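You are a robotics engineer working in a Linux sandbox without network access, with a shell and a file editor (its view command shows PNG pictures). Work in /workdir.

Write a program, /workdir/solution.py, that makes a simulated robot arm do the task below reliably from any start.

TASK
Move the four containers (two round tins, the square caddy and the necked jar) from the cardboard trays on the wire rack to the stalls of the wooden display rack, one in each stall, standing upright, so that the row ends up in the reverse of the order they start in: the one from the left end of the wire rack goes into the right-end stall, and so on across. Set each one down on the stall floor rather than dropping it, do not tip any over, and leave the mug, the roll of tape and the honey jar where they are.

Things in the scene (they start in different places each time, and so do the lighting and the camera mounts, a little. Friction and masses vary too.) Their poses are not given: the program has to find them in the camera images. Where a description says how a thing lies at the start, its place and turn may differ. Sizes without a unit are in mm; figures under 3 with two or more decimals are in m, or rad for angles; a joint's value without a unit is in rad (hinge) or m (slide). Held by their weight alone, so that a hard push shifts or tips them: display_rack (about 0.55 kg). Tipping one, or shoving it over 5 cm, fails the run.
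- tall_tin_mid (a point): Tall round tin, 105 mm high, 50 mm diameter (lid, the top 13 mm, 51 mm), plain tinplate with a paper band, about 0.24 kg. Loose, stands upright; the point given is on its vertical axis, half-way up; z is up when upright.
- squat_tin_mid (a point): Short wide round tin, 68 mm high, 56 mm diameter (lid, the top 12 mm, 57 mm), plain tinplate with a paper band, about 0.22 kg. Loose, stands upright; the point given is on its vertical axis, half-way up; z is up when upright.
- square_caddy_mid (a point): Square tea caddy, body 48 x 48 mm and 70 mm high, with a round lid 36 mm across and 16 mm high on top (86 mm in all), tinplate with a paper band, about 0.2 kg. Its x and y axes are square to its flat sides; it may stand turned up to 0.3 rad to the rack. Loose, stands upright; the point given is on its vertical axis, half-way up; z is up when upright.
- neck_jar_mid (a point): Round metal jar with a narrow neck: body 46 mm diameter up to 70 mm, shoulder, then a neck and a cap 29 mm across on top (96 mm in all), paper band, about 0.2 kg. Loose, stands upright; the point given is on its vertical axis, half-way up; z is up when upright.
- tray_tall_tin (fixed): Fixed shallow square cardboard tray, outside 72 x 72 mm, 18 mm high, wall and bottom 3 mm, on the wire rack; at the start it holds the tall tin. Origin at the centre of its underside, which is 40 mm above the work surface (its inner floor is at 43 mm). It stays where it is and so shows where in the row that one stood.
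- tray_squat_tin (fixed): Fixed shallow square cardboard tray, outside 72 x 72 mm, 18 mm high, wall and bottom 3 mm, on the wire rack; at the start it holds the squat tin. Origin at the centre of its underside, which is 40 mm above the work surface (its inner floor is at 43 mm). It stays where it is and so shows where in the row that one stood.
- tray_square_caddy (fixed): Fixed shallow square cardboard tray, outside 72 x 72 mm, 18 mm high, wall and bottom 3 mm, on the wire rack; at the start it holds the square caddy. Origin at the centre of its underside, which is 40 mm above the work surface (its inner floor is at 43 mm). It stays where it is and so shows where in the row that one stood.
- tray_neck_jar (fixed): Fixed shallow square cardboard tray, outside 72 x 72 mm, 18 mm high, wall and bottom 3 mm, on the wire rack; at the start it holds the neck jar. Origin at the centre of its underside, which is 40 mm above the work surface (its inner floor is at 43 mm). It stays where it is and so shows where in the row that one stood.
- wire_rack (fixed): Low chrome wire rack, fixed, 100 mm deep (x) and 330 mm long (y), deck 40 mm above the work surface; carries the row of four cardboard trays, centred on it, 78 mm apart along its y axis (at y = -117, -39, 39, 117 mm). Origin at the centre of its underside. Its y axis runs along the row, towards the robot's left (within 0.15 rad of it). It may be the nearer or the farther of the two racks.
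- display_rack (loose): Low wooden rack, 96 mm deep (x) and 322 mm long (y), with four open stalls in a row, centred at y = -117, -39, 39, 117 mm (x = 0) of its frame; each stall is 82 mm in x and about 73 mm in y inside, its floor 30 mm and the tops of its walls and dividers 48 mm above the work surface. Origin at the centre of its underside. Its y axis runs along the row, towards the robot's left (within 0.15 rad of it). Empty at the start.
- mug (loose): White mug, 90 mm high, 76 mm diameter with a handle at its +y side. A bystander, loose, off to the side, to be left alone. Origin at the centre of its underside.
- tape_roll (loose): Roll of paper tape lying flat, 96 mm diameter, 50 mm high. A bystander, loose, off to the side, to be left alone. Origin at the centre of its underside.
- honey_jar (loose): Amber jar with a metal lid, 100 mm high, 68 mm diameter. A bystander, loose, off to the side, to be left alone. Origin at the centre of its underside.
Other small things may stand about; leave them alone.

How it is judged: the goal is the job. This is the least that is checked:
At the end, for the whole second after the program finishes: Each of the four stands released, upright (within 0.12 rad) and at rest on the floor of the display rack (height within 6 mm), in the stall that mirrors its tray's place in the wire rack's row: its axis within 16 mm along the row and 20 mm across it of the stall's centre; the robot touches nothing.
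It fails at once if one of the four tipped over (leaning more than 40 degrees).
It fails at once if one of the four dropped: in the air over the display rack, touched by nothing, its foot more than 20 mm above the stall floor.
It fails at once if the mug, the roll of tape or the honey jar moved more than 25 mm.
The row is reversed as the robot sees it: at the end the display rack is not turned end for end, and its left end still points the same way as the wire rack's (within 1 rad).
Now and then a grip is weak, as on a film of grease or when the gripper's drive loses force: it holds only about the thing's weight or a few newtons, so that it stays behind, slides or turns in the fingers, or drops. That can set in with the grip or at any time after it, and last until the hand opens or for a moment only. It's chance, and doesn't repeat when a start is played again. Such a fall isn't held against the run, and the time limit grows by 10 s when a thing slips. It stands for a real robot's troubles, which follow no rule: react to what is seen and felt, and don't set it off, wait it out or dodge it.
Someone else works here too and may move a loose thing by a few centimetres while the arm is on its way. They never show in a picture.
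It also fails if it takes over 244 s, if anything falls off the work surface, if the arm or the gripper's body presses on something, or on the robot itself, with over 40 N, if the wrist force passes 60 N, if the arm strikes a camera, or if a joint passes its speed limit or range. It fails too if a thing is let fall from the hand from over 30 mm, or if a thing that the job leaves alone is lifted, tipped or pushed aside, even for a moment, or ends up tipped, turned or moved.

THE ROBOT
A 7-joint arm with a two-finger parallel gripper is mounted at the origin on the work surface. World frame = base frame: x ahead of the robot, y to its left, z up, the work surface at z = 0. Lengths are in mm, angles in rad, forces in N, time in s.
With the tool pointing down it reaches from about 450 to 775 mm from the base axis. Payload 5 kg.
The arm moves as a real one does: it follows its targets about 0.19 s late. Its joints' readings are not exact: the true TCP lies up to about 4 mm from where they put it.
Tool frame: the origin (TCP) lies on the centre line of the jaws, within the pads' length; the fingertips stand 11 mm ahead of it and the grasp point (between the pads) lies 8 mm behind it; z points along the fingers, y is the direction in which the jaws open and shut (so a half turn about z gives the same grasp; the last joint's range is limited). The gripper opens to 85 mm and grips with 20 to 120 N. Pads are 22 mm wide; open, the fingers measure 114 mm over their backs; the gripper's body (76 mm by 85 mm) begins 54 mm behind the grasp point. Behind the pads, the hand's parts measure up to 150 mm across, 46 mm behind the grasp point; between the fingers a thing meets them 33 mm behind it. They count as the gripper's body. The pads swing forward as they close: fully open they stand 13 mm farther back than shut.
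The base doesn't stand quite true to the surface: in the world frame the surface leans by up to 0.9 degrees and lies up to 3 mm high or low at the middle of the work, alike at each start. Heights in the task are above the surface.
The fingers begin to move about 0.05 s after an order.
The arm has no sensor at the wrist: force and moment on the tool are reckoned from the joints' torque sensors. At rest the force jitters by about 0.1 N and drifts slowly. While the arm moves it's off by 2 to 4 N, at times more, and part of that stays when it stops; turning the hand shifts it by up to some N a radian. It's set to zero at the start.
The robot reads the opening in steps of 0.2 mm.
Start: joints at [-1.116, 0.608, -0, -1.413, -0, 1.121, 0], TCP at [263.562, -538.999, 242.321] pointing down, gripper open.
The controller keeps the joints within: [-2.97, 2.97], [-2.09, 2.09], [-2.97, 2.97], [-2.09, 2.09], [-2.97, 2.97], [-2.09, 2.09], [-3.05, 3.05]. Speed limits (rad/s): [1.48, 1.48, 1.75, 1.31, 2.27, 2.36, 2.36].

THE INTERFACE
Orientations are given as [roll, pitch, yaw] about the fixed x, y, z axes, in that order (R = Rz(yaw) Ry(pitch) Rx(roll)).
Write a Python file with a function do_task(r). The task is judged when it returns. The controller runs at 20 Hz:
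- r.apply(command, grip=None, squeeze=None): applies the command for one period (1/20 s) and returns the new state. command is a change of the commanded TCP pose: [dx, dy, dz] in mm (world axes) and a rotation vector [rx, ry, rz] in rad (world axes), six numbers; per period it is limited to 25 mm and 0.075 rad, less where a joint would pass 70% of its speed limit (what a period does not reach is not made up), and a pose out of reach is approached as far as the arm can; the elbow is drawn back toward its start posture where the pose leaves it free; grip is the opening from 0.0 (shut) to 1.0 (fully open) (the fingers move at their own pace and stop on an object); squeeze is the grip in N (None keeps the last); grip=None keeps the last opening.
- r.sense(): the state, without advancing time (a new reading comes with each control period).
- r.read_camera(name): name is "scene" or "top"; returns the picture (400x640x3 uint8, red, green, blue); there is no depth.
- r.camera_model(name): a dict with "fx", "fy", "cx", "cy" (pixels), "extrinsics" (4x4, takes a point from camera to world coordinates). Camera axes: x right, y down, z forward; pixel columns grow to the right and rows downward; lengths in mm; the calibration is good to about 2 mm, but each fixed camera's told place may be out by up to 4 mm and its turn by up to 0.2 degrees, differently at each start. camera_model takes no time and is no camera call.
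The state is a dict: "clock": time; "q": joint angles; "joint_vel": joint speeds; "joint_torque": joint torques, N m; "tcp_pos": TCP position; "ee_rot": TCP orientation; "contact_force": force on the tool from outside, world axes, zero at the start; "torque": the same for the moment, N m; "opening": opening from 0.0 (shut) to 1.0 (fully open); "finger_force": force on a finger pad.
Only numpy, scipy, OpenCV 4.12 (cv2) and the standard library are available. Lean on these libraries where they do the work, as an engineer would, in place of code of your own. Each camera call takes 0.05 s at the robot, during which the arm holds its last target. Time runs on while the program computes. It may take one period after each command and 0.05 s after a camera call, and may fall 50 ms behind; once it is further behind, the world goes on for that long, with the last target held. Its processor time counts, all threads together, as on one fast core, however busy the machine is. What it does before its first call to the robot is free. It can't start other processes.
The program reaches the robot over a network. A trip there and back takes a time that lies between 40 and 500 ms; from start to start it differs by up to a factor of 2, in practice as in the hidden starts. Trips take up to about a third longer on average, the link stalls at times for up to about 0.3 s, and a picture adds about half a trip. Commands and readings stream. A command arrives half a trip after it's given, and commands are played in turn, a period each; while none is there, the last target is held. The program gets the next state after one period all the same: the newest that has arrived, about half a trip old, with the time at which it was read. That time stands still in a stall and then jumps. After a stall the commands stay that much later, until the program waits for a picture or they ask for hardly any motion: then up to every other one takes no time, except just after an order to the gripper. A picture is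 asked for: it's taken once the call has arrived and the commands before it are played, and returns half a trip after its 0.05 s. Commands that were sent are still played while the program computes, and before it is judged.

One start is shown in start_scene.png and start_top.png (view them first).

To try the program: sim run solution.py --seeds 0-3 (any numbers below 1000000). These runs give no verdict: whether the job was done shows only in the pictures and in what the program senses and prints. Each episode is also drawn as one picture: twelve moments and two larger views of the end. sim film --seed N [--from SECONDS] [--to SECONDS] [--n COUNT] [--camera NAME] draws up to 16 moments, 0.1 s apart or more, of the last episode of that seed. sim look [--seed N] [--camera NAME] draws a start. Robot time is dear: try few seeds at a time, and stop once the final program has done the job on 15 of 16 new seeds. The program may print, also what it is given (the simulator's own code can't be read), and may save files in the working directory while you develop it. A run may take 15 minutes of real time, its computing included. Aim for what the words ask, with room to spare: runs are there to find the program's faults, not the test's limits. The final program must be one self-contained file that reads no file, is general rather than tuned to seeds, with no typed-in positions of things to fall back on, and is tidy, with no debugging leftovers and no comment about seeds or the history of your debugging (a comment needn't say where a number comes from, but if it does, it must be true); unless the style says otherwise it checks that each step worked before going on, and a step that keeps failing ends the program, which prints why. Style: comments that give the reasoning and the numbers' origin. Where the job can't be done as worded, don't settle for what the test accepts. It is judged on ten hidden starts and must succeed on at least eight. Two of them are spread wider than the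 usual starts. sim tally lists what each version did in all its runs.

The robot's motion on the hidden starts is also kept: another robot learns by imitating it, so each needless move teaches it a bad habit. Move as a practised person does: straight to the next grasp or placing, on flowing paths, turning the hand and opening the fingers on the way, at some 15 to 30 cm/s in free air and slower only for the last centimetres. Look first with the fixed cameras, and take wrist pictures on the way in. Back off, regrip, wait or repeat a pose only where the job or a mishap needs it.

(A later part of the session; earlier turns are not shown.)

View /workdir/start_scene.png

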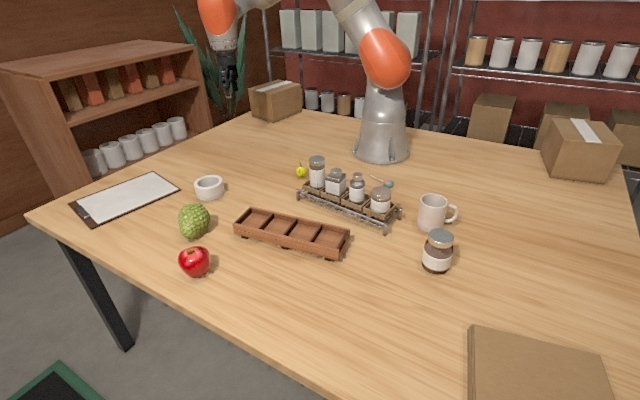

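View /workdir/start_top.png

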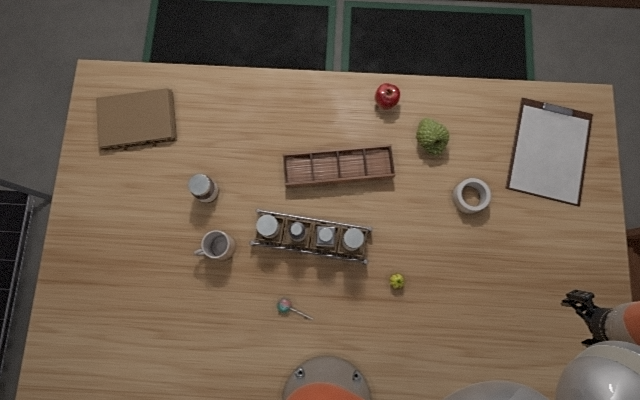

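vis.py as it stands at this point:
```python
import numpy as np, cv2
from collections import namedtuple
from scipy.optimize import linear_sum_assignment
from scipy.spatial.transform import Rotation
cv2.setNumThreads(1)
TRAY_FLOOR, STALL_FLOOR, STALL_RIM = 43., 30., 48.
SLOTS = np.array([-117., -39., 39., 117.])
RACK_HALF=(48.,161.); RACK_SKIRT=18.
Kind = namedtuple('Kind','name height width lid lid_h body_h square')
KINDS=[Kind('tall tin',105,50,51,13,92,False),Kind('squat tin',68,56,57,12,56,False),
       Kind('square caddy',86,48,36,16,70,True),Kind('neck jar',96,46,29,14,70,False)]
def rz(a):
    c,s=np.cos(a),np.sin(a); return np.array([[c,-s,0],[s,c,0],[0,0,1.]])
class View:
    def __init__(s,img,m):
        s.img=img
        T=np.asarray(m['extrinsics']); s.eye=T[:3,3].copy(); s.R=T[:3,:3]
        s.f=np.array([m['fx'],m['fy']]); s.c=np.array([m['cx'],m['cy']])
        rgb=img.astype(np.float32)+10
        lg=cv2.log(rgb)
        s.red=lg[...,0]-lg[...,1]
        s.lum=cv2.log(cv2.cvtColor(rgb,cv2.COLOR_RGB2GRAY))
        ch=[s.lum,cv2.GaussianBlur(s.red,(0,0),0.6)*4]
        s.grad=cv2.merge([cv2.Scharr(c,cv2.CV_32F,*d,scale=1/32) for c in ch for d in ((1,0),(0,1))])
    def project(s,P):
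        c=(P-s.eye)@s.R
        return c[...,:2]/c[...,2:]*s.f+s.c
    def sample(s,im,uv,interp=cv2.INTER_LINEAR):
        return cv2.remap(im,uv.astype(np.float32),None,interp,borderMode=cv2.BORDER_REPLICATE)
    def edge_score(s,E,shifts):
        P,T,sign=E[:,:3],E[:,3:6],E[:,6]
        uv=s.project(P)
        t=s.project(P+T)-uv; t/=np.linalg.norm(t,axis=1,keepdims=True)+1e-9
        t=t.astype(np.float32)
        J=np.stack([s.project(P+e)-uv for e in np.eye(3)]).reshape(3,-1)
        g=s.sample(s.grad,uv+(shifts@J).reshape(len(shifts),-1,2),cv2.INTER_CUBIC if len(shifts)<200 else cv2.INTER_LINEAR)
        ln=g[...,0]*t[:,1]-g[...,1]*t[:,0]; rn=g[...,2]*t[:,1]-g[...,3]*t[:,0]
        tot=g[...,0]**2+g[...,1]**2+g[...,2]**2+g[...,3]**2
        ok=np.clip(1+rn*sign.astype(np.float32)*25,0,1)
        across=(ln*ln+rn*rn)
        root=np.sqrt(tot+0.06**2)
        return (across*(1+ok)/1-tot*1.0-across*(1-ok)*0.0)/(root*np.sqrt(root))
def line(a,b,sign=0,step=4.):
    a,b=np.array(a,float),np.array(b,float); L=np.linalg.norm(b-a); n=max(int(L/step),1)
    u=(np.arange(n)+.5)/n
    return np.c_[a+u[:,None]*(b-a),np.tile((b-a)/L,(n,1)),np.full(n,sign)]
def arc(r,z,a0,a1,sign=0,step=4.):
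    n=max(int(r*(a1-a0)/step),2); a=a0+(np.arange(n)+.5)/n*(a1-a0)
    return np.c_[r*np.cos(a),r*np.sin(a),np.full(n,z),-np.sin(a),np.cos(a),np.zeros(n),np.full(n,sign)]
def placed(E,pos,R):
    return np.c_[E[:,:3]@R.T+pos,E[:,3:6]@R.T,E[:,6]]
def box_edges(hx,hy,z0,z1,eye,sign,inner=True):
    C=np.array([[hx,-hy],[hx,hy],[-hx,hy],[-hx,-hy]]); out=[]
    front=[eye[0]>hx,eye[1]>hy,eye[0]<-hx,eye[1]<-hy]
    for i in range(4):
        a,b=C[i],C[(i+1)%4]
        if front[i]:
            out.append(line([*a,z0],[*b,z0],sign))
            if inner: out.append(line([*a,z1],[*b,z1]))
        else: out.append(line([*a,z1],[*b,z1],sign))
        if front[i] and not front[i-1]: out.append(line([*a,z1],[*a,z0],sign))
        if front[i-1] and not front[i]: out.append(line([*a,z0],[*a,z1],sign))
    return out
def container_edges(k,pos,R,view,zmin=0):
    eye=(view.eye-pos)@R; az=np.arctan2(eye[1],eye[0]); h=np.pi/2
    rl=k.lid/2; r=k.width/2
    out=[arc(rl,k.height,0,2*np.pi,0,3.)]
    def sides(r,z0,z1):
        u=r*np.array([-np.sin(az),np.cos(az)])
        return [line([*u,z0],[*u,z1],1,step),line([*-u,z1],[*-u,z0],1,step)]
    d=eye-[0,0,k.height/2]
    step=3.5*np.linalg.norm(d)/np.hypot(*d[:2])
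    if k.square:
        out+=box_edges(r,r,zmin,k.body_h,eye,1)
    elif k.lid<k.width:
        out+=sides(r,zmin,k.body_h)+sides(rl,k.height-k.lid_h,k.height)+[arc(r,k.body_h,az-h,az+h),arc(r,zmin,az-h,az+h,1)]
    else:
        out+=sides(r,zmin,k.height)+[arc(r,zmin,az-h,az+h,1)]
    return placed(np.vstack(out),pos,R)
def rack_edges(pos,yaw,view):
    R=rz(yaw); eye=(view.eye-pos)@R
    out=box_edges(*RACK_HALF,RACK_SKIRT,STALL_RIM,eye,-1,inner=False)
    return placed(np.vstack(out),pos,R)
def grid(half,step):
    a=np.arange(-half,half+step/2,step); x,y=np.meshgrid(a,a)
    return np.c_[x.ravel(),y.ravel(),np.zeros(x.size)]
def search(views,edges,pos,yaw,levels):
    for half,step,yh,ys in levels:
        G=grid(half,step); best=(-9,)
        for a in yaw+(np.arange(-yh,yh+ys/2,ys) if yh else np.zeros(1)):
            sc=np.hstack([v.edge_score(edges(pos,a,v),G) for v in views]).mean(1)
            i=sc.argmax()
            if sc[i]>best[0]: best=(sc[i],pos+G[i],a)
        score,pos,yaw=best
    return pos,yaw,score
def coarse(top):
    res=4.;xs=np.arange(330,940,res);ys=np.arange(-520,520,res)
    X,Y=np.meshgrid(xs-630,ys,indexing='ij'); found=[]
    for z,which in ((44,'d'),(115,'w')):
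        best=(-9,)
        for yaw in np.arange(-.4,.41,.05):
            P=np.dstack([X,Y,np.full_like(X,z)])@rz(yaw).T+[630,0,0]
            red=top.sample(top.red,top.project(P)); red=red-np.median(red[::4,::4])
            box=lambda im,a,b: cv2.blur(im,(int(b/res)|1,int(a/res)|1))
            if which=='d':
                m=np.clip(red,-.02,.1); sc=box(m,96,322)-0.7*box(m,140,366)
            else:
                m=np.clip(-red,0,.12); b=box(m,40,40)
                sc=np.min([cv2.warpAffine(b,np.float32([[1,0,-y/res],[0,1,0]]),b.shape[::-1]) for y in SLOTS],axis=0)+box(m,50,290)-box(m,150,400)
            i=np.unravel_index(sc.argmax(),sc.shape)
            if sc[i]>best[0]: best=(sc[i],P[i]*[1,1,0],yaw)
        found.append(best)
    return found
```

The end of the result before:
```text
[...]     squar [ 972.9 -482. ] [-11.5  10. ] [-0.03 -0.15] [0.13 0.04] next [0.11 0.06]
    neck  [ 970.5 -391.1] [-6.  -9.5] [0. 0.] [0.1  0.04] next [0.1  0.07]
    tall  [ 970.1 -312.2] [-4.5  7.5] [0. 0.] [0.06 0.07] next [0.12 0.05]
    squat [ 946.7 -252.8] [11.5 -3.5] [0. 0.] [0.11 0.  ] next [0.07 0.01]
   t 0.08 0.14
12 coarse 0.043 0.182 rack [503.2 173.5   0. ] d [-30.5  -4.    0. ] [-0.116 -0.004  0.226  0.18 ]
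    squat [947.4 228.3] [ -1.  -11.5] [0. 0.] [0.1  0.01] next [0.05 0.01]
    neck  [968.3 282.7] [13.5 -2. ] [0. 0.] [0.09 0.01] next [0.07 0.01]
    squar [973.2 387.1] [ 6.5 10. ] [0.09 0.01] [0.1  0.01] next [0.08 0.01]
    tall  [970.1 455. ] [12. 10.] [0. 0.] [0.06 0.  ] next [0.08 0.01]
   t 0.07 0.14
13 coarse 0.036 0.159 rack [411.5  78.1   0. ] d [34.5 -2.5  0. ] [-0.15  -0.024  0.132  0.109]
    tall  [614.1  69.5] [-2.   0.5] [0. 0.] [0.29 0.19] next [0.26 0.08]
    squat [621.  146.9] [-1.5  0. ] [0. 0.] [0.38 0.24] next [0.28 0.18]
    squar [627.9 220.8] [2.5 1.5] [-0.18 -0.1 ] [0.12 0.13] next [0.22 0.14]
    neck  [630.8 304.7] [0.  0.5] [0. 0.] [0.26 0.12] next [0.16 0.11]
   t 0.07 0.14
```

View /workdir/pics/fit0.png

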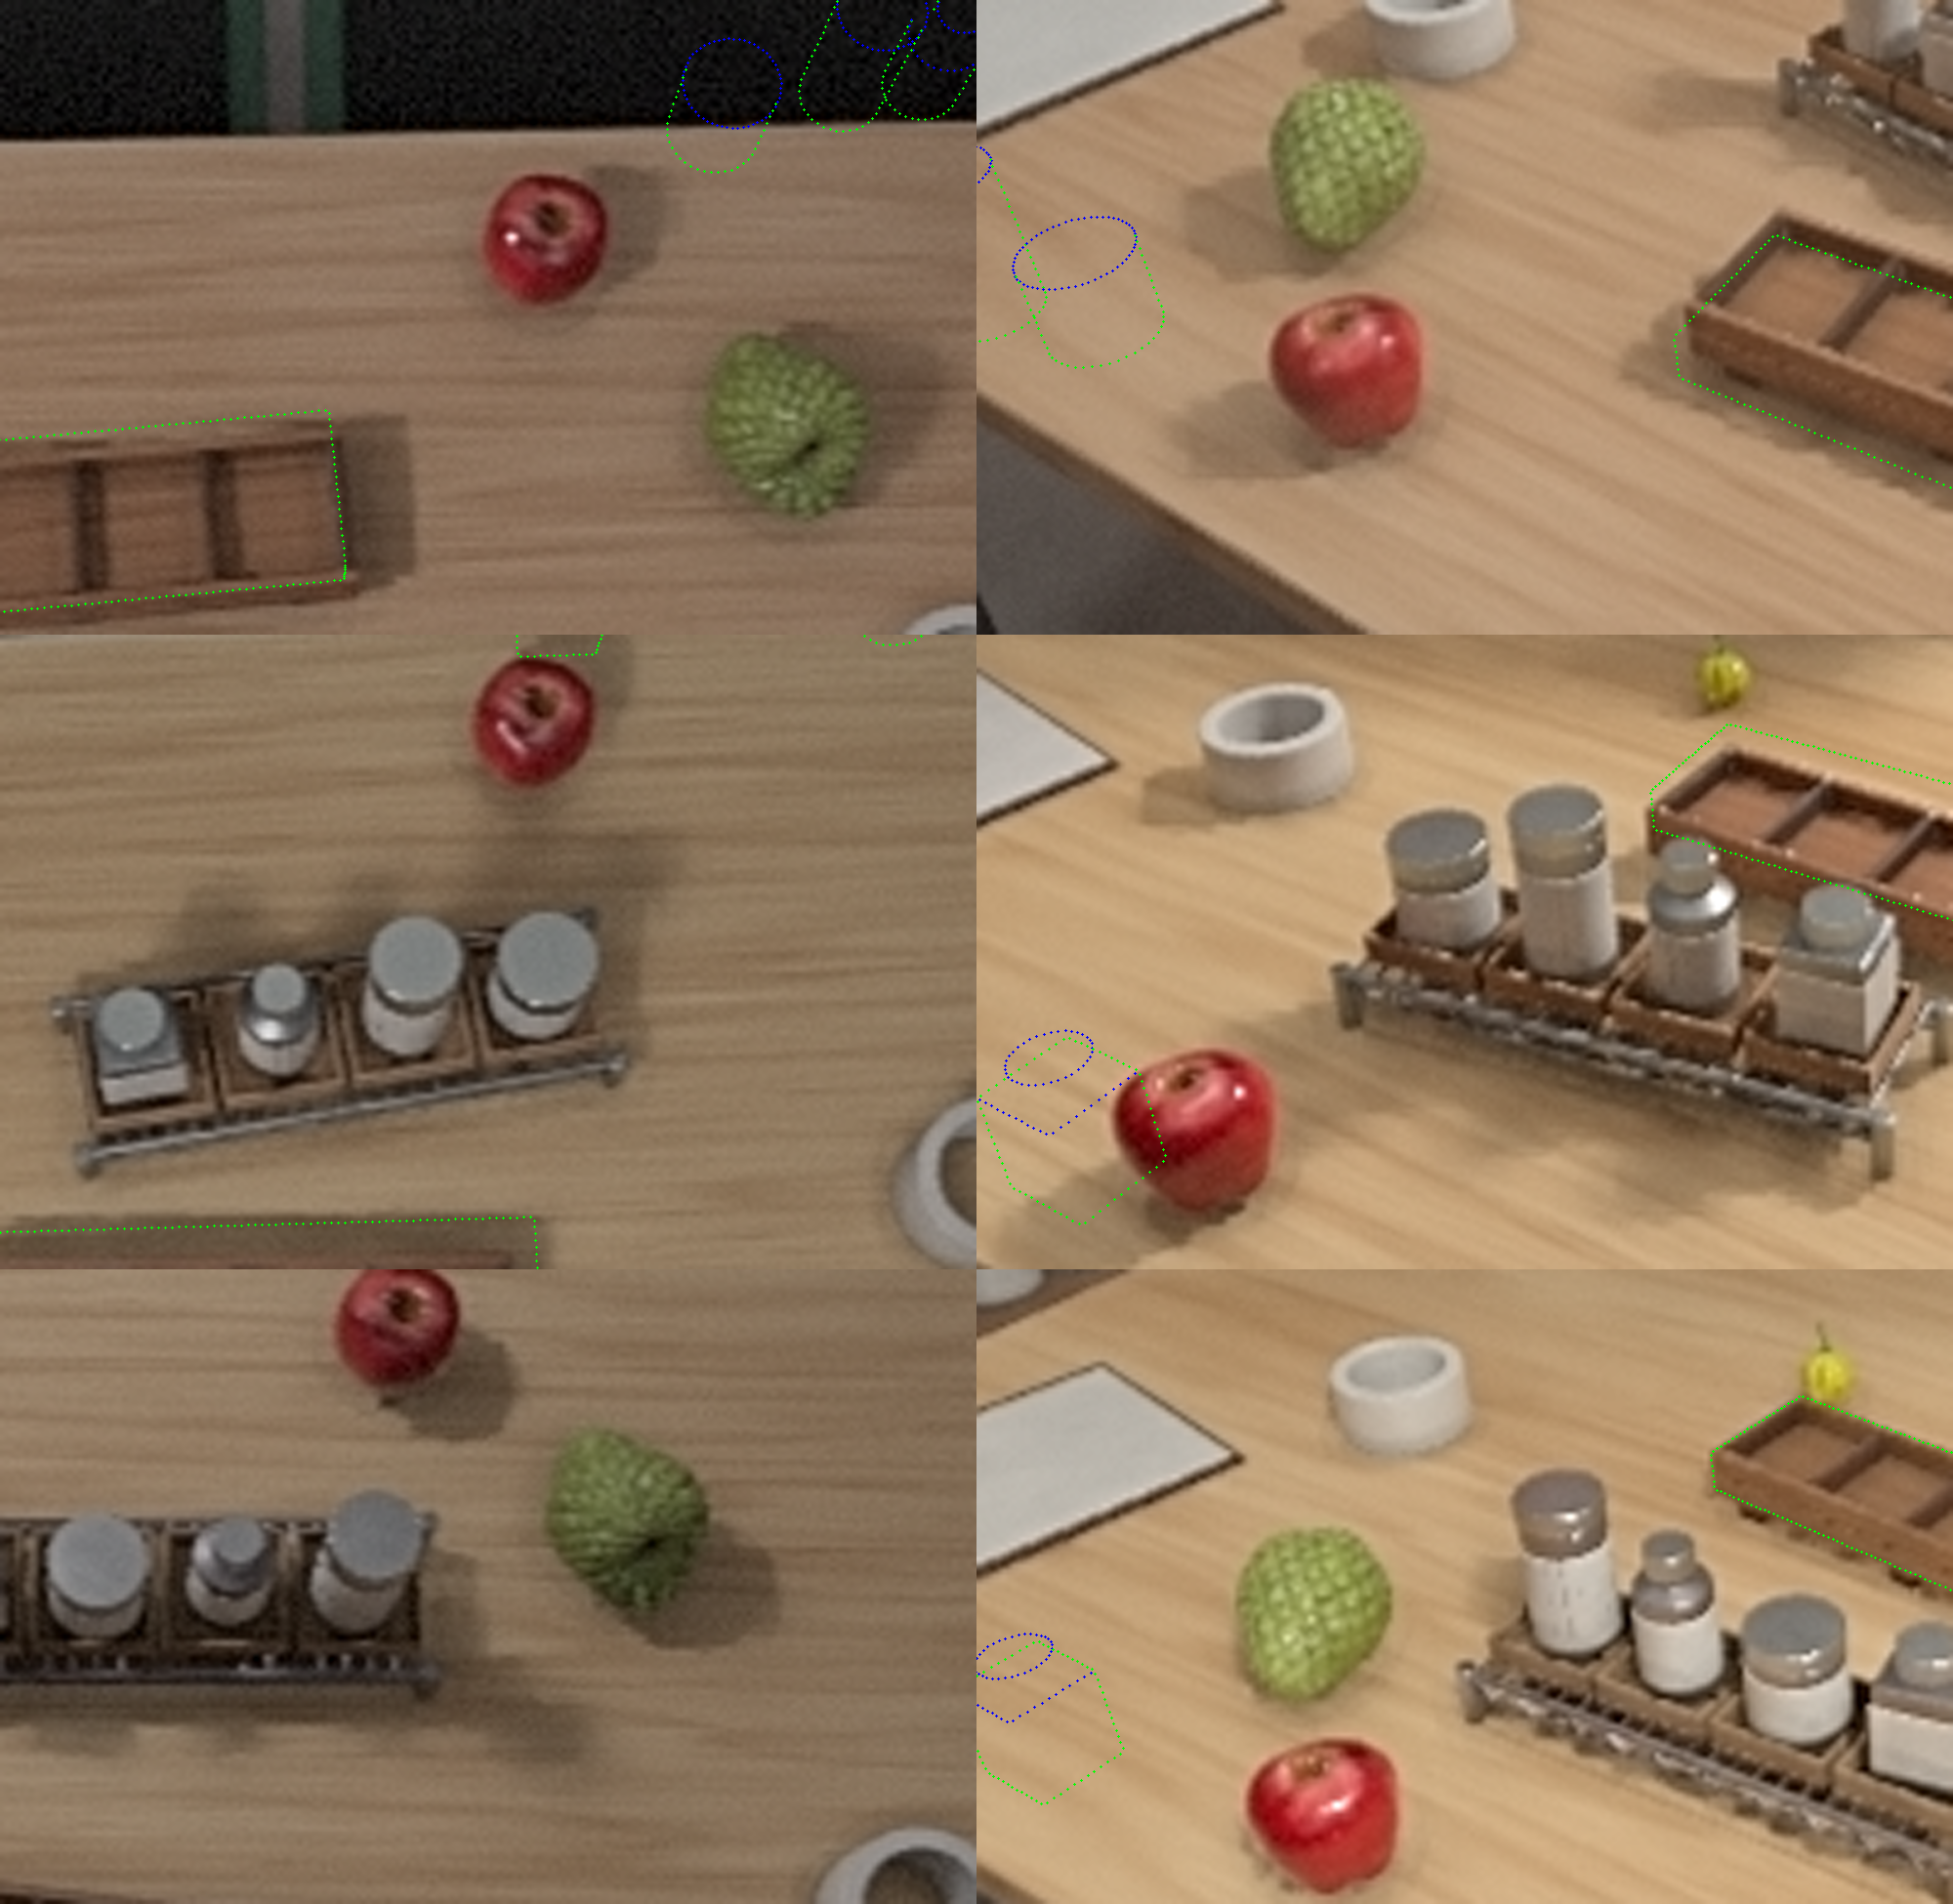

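```bash
cd /workdir; python3 - <<'E'
s=open('vis.py').read()
s=s.replace("ln=g[...,0]*t[:,1]-g[...,1]*t[:,0]; rn=g[...,2]*t[:,1]-g[...,3]*t[:,0]","ln=g[...,1]*t[:,0]-g[...,0]*t[:,1]; rn=g[...,3]*t[:,0]-g[...,2]*t[:,1]")
s=s.replace("sc=np.min([cv2.warpAffine(b,np.float32([[1,0,-y/res],[0,1,0]]),b.shape[::-1]) for y in SLOTS],axis=0)+box(m,50,290)-box(m,150,400)",
"""sh=lambda im,x,y: cv2.warpAffine(im,np.float32([[1,0,-y/res],[0,1,-x/res]]),im.shape[::-1],borderMode=cv2.BORDER_REPLICATE)
                row=box(m,40,290)
                sc=np.mean([sh(b,0,y) for y in SLOTS],axis=0)+row-2*np.maximum(sh(row,80,0),sh(row,-80,0))""")
open('vis.py','w').write(s)
E
python3 tv.py
```

View /workdir/pics/fit0.png

```text
0 coarse 0.046 0.18 rack [703.9 146.3   0. ] d [2.  0.5 0. ] [ 0.07  -0.02   0.352  0.424]
    tall  [504.4 -53.7] [-12.  -4.] [0. 0.] [0.63 0.24] next [0.58 0.12]
    squar [511.1  22.4] [-10.  -3.] [0.24 0.2 ] [0.43 0.22] next [0.4  0.16]
    squat [525.3  99.5] [-9.5 -2.5] [0. 0.] [0.61 0.28] next [0.46 0.13]
    neck  [537.4 175.1] [-10.  -1.] [0. 0.] [0.45 0.34] next [0.34 0.2 ]
   t 0.1 0.15
1 coarse 0.049 0.159 rack [510.  65.   0.] d [ 6.5 -1.5  0. ] [-0.032 -0.024  0.306  0.432]
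    squat [ 698.8 -118.2] [ 9.5 -1.5] [0. 0.] [0.59 0.35] next [0.37 0.15]
    tall  [688.1 -40.1] [ 9.5 -1.5] [0. 0.] [0.59 0.36] next [0.31 0.19]
    neck  [678.5  35.5] [ 8. -2.] [0. 0.] [0.49 0.43] next [0.27 0.14]
    squar [665.3 117.2] [11.5 -2. ] [0. 0.] [0.46 0.42] next [0.36 0.28]
   t 0.09 0.15
2 coarse 0.033 0.168 rack [467.8  -3.9   0. ] d [19.  5.  0.] [-0.1   -0.016  0.38   0.373]
    tall  [ 710.7 -110.9] [2.5 4.5] [0. 0.] [0.48 0.35] next [0.32 0.28]
    neck  [708.9 -35.8] [5. 5.] [0. 0.] [0.43 0.4 ] next [0.32 0.23]
    squat [706.6  40.8] [4.  5.5] [0. 0.] [0.53 0.44] next [0.4  0.19]
    squar [703.3 120.9] [3.5 6. ] [0.06 0.06] [0.43 0.33] next [0.3  0.26]
   t 0.08 0.15
3 coarse 0.047 0.189 rack [655.5  65.9   0. ] d [11.   5.5  0. ] [-0.138  0.     0.496  0.557]
    squar [ 471.4 -240.1] [13.5  8. ] [0.06 0.1 ] [0.44 0.13] next [0.27 0.15]
    tall  [ 479.7 -161.9] [0.5 7. ] [0. 0.] [0.56 0.26] next [0.47 0.22]
    neck  [492.  -85.3] [1. 7.] [0. 0.] [0.5 0.3] next [0.4  0.17]
    squat [498.3  -5.7] [2.  7.5] [0. 0.] [0.54 0.32] next [0.41 0.15]
   t 0.08 0.15
4 coarse 0.039 0.19 rack [676.9 -92.2   0. ] d [14.5  2.   0. ] [-0.096 -0.02   0.392  0.422]
    neck  [ 523.6 -165.3] [-2.5 -2. ] [0. 0.] [0.53 0.19] next [0.31 0.13]
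    squar [531.2 -83.6] [ 2.5 -0.5] [0.15 0.11] [0.5  0.16] next [0.36 0.13]
    squat [544.4  -8.5] [ 0. -1.] [0. 0.] [0.64 0.34] next [0.51 0.13]
    tall  [554.1  70.6] [-0.5  0. ] [0. 0.] [0.6  0.38] next [0.51 0.16]
   t 0.08 0.15
5 coarse 0.044 0.172 rack [452.2  85.    0. ] d [1.  7.5 0. ] [-0.138  0.     0.399  0.376]
    squar [ 567.8 -100.8] [ 3. -1.] [-0.06 -0.06] [0.49 0.23] next [0.33 0.2 ]
    neck  [573.6 -21.2] [ 2.5 -1.5] [0. 0.] [0.44 0.32] next [0.32 0.15]
    squat [582.4  51.9] [ 2.5 -0.5] [0. 0.] [0.6  0.43] next [0.43 0.21]
    tall  [584.6 135. ] [ 2.  -0.5] [0. 0.] [0.46 0.49] next [0.37 0.22]
   t 0.08 0.15
6 coarse 0.041 0.192 rack [703.7  11.4   0. ] d [17.5  3.5  0. ] [-0.042 -0.016  0.256  0.508]
    tall  [ 541.5 -108.5] [3. 0.] [0. 0.] [0.58 0.24] next [0.46 0.13]
    squat [547.  -34.5] [2.5 1.5] [0. 0.] [0.49 0.33] next [0.45 0.13]
    neck  [551.5  44. ] [3.5 1.5] [0. 0.] [0.4  0.33] next [0.28 0.17]
    squar [550. 122.] [6. 3.] [-0.15 -0.11] [0.38 0.29] next [0.29 0.15]
   t 0.08 0.16
7 coarse 0.033 0.183 rack [390.1 173.7   0. ] d [8. 5. 0.] [ 0.096 -0.008  0.396  0.256]
    squat [546.7  56.3] [1.5 3. ] [0. 0.] [0.62 0.36] next [0.41 0.19]
    neck  [554.5 132.5] [3. 4.] [0. 0.] [0.46 0.4 ] next [0.26 0.24]
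    tall  [559.2 215.6] [0.5 2.5] [0. 0.] [0.57 0.42] next [0.42 0.26]
    squar [566.5 288.7] [4.5 3.5] [-0.3 -0.3] [0.35 0.33] next [0.28 0.2 ]
   t 0.09 0.15
8 coarse 0.034 0.187 rack [ 439.1 -135.7    0. ] d [-5.  5.  0.] [ 0.12  -0.008  0.281  0.247]
    tall  [ 600.8 -165.4] [-1.5  6. ] [0. 0.] [0.51 0.27] next [0.39 0.19]
    squar [591.5 -90.3] [-3.  5.] [0.3 0.3] [0.45 0.32] next [0.35 0.25]
    neck  [582.8 -12.2] [-2.  3.] [0. 0.] [0.44 0.36] next [0.36 0.24]
    squat [579.5  66.9] [-2.   4.5] [0. 0.] [0.51 0.4 ] next [0.39 0.23]
   t 0.09 0.15
9 coarse 0.042 0.186 rack [619.  -97.5   0. ] d [15.5  5.   0. ] [-0.042 -0.016  0.38   0.403]
    tall  [ 462.8 -143.3] [ 4.  -1.5] [0. 0.] [0.54 0.23] next [0.45 0.13]
    squat [458.  -67.2] [3. 3.] [0. 0.] [0.64 0.28] next [0.5  0.12]
    squar [447.7  12.4] [7. 4.] [0.09 0.13] [0.56 0.21] next [0.41 0.18]
    neck  [446.9  87.5] [7.  4.5] [0. 0.] [0.48 0.26] next [0.39 0.11]
   t 0.09 0.15
10 coarse 0.045 0.193 rack [629.   80.4   0. ] d [17. -1.  0.] [-0.1   -0.02   0.387  0.481]
    neck  [461.  -86.4] [ 0.  -1.5] [0. 0.] [0.4  0.25] next [0.27 0.19]
    tall  [469.2  -5.7] [ 1.5 -1.5] [0. 0.] [0.57 0.23] next [0.54 0.2 ]
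    squar [478.3  66.9] [ 5.5 -2. ] [-0.18 -0.14] [0.47 0.28] next [0.38 0.16]
    squat [491.5 145. ] [ 4.5 -0.5] [0. 0.] [0.55 0.52] next [0.47 0.19]
   t 0.09 0.15
11 coarse 0.044 0.183 rack [720.1  11.2   0. ] d [-5.  6.  0.] [ 0.104 -0.028  0.399  0.391]
    neck  [532.4 -71. ] [2.5 6. ] [0. 0.] [0.46 0.21] next [0.32 0.12]
    squat [539.7   4.1] [3.5 7. ] [0. 0.] [0.6  0.24] next [0.49 0.1 ]
    tall  [548.5  84.2] [4. 6.] [0. 0.] [0.59 0.24] next [0.55 0.13]
    squar [555.3 157.8] [5.5 7.5] [-0.15 -0.11] [0.45 0.2 ] next [0.32 0.15]
   t 0.08 0.14
12 coarse 0.043 0.154 rack [492.2 159.5   0. ] d [20.5 -6.   0. ] [-0.128 -0.02   0.391  0.418]
    tall  [651.6 -72.7] [3.5 1. ] [0. 0.] [0.49 0.23] next [0.35 0.16]
    squat [657.4   7.4] [5. 2.] [0. 0.] [0.62 0.25] next [0.39 0.14]
    squar [665.7  79.5] [6.  3.5] [-0.27 -0.23] [0.43 0.34] next [0.34 0.24]
    neck  [671.5 160.1] [7. 2.] [0. 0.] [0.49 0.48] next [0.3  0.24]
   t 0.08 0.14
13 coarse 0.036 0.162 rack [421.5  96.6   0. ] d [10.5  2.   0. ] [-0.142 -0.04   0.232  0.399]
    tall  [613.9  69.4] [-2.   0.5] [0. 0.] [0.48 0.35] next [0.42 0.17]
    squat [620.8 146.3] [-2.  0.] [0. 0.] [0.55 0.42] next [0.39 0.2 ]
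    squar [628.7 220.7] [-2.5  1.5] [-0.12 -0.08] [0.36 0.31] next [0.28 0.22]
    neck  [630.6 304.1] [1. 1.] [0. 0.] [0.4  0.34] next [0.21 0.18]
   t 0.09 0.16
```

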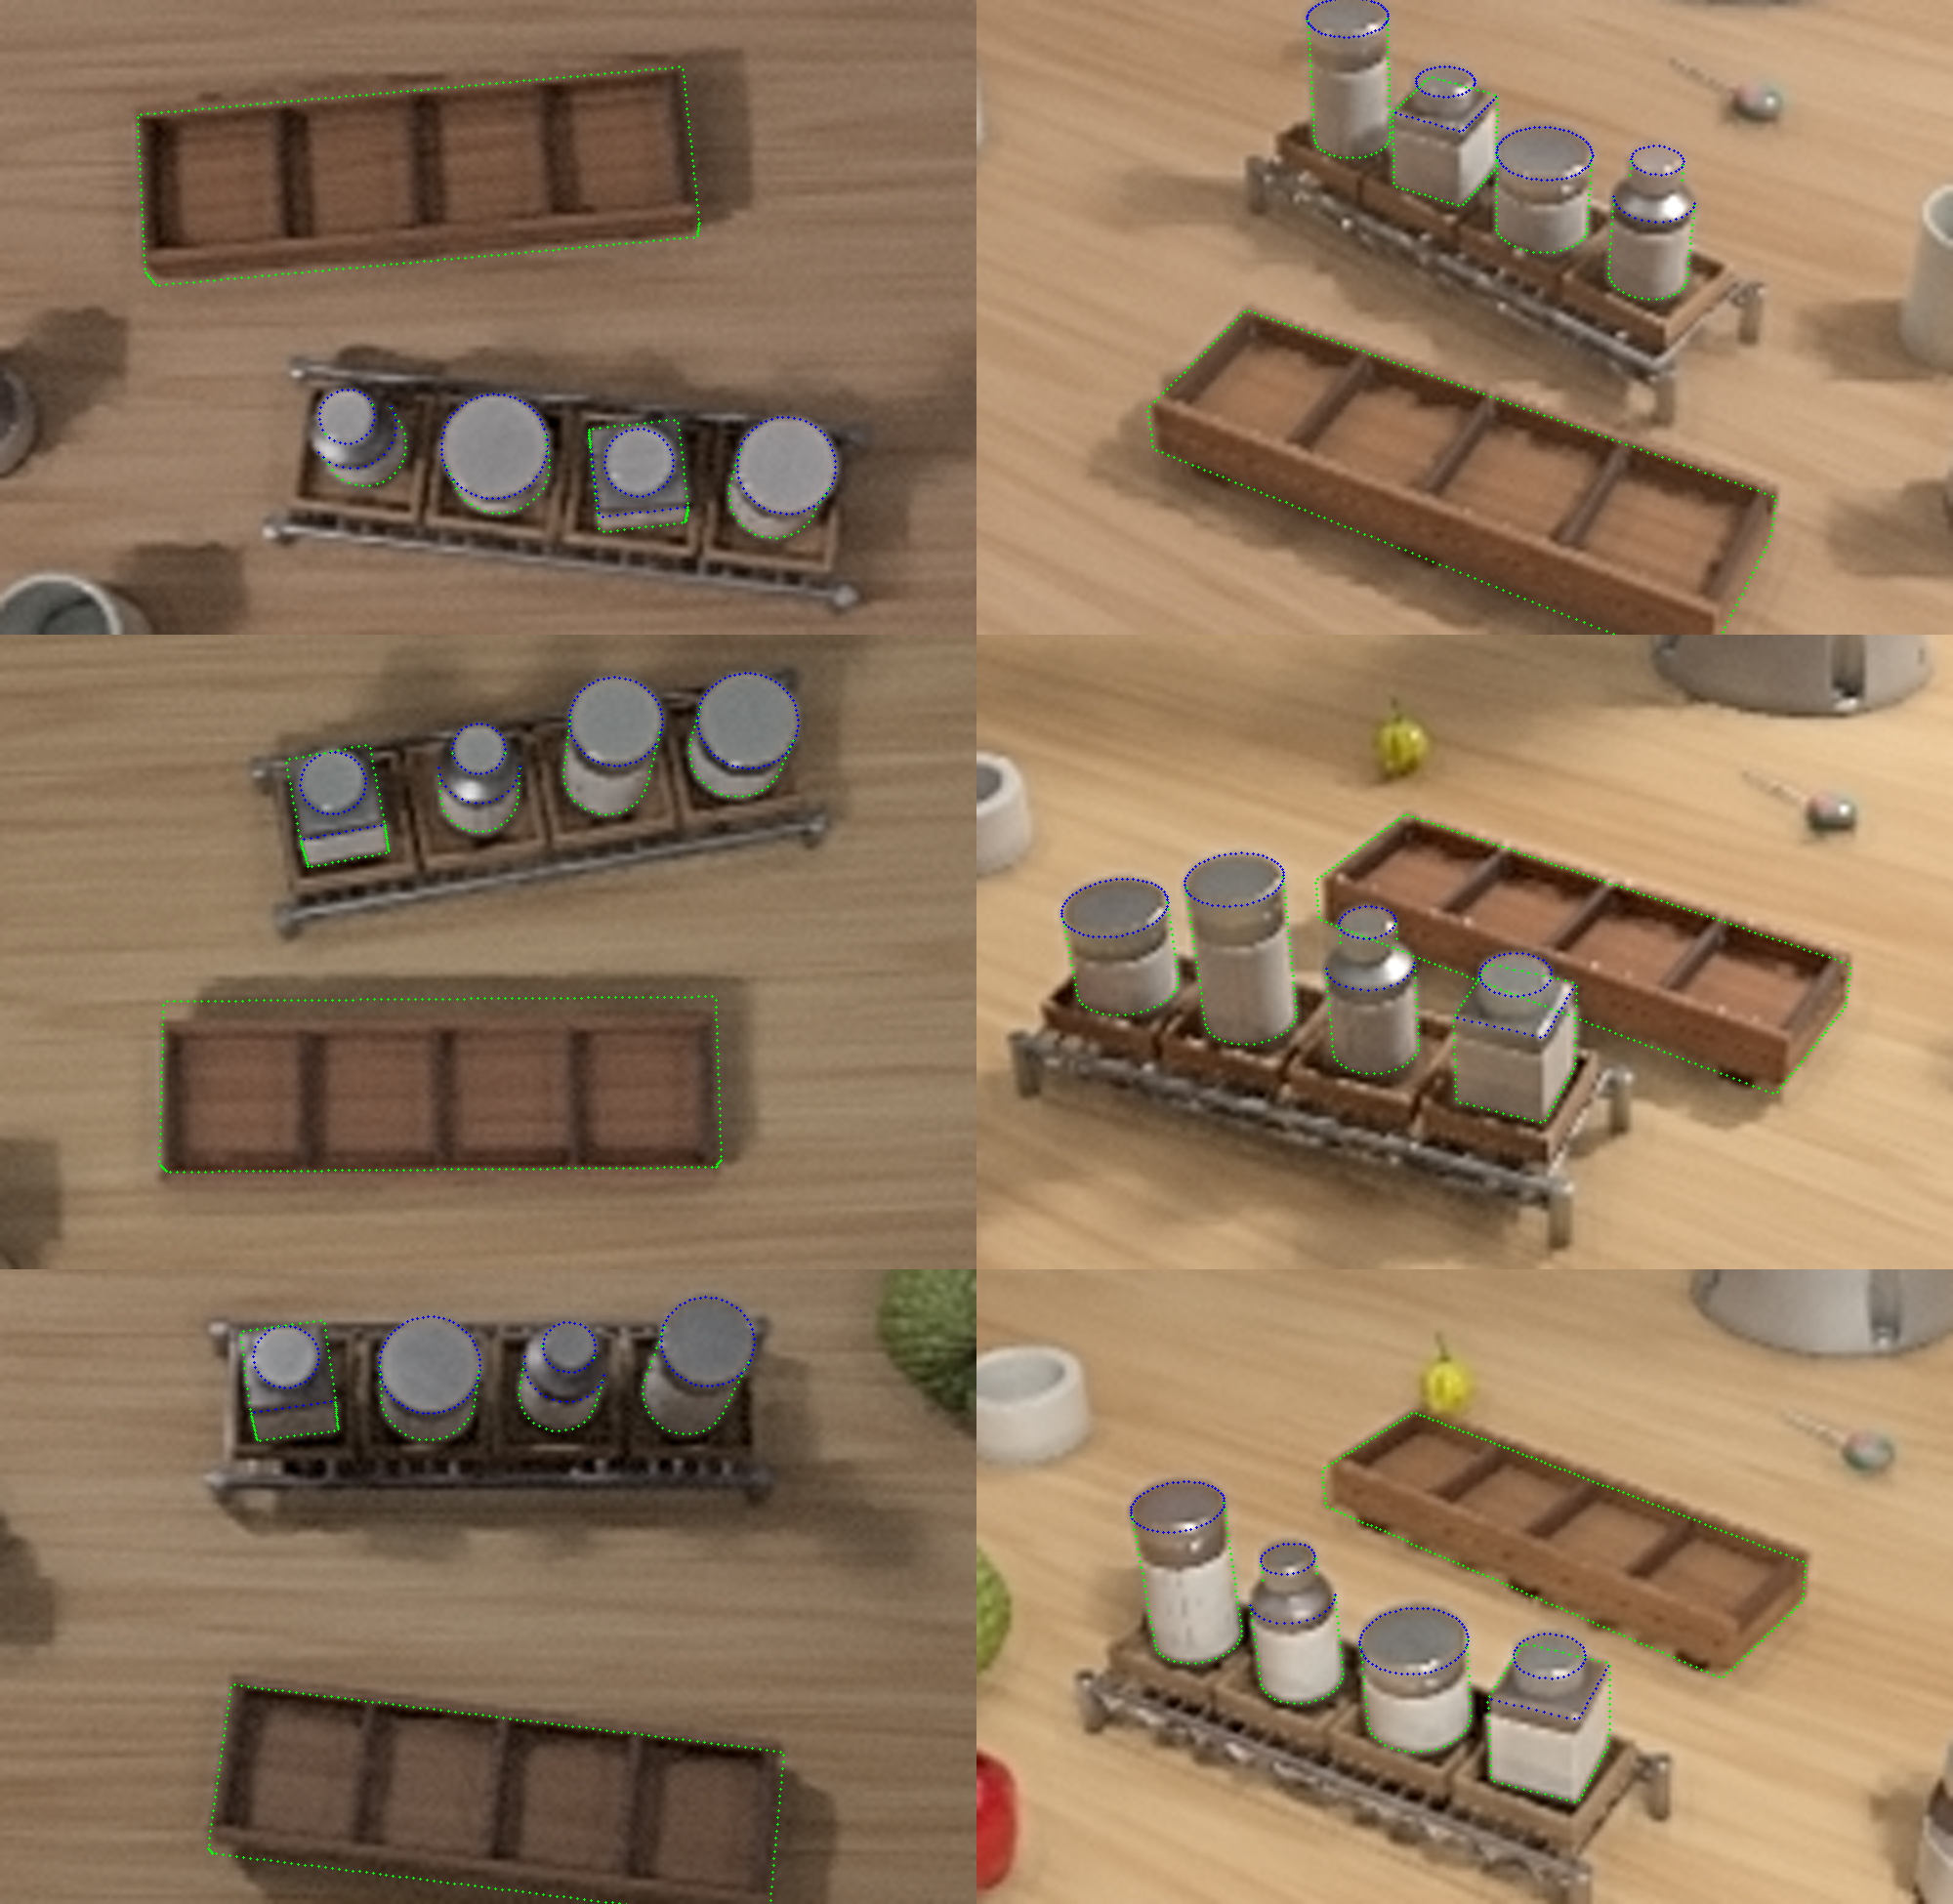

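```bash
cd /workdir; cat > tv2.py <<'E'
import pickle,glob,time,sys
from vis import *
fs=sorted(glob.glob('data/p*.pkl'))
rows=[]
X,Y=np.meshgrid(np.arange(70,-70,-.7),np.arange(180,-180,-.7),indexing='ij')
for n,f in enumerate(fs[:14]):
    d=pickle.load(open(f,'rb'))
    top,sc=[View(d[c][0],d[c+'_m']) for c in ('top','scene')]
    D,W=coarse(top);row=[]
    p,y,s=search([sc],rack_edges,D[1],D[2],[(24,2,.06,.02),(2,.5,.012,.004)])
    for v in (top,sc):
        P=np.dstack([X,Y,np.full_like(X,48)])@rz(y).T+p
        im=v.sample(v.img,v.project(P),cv2.INTER_CUBIC)[...,::-1].copy()
        im=cv2.convertScaleAbs(im,alpha=1.6 if v is top else 1.2)
        for a in (-48,48):
            for b in (-161,-78,0,78,161): cv2.circle(im,(int((180-b)/.7),int((70-a)/.7)),2,(0,255,0),-1)
        row.append(im)
    rows.append(np.hstack(row))
cv2.imwrite('pics/rect.png',np.hstack([np.vstack(rows[:7]),np.vstack(rows[7:])]))
E
python3 tv2.py
```

View /workdir/pics/rect.png

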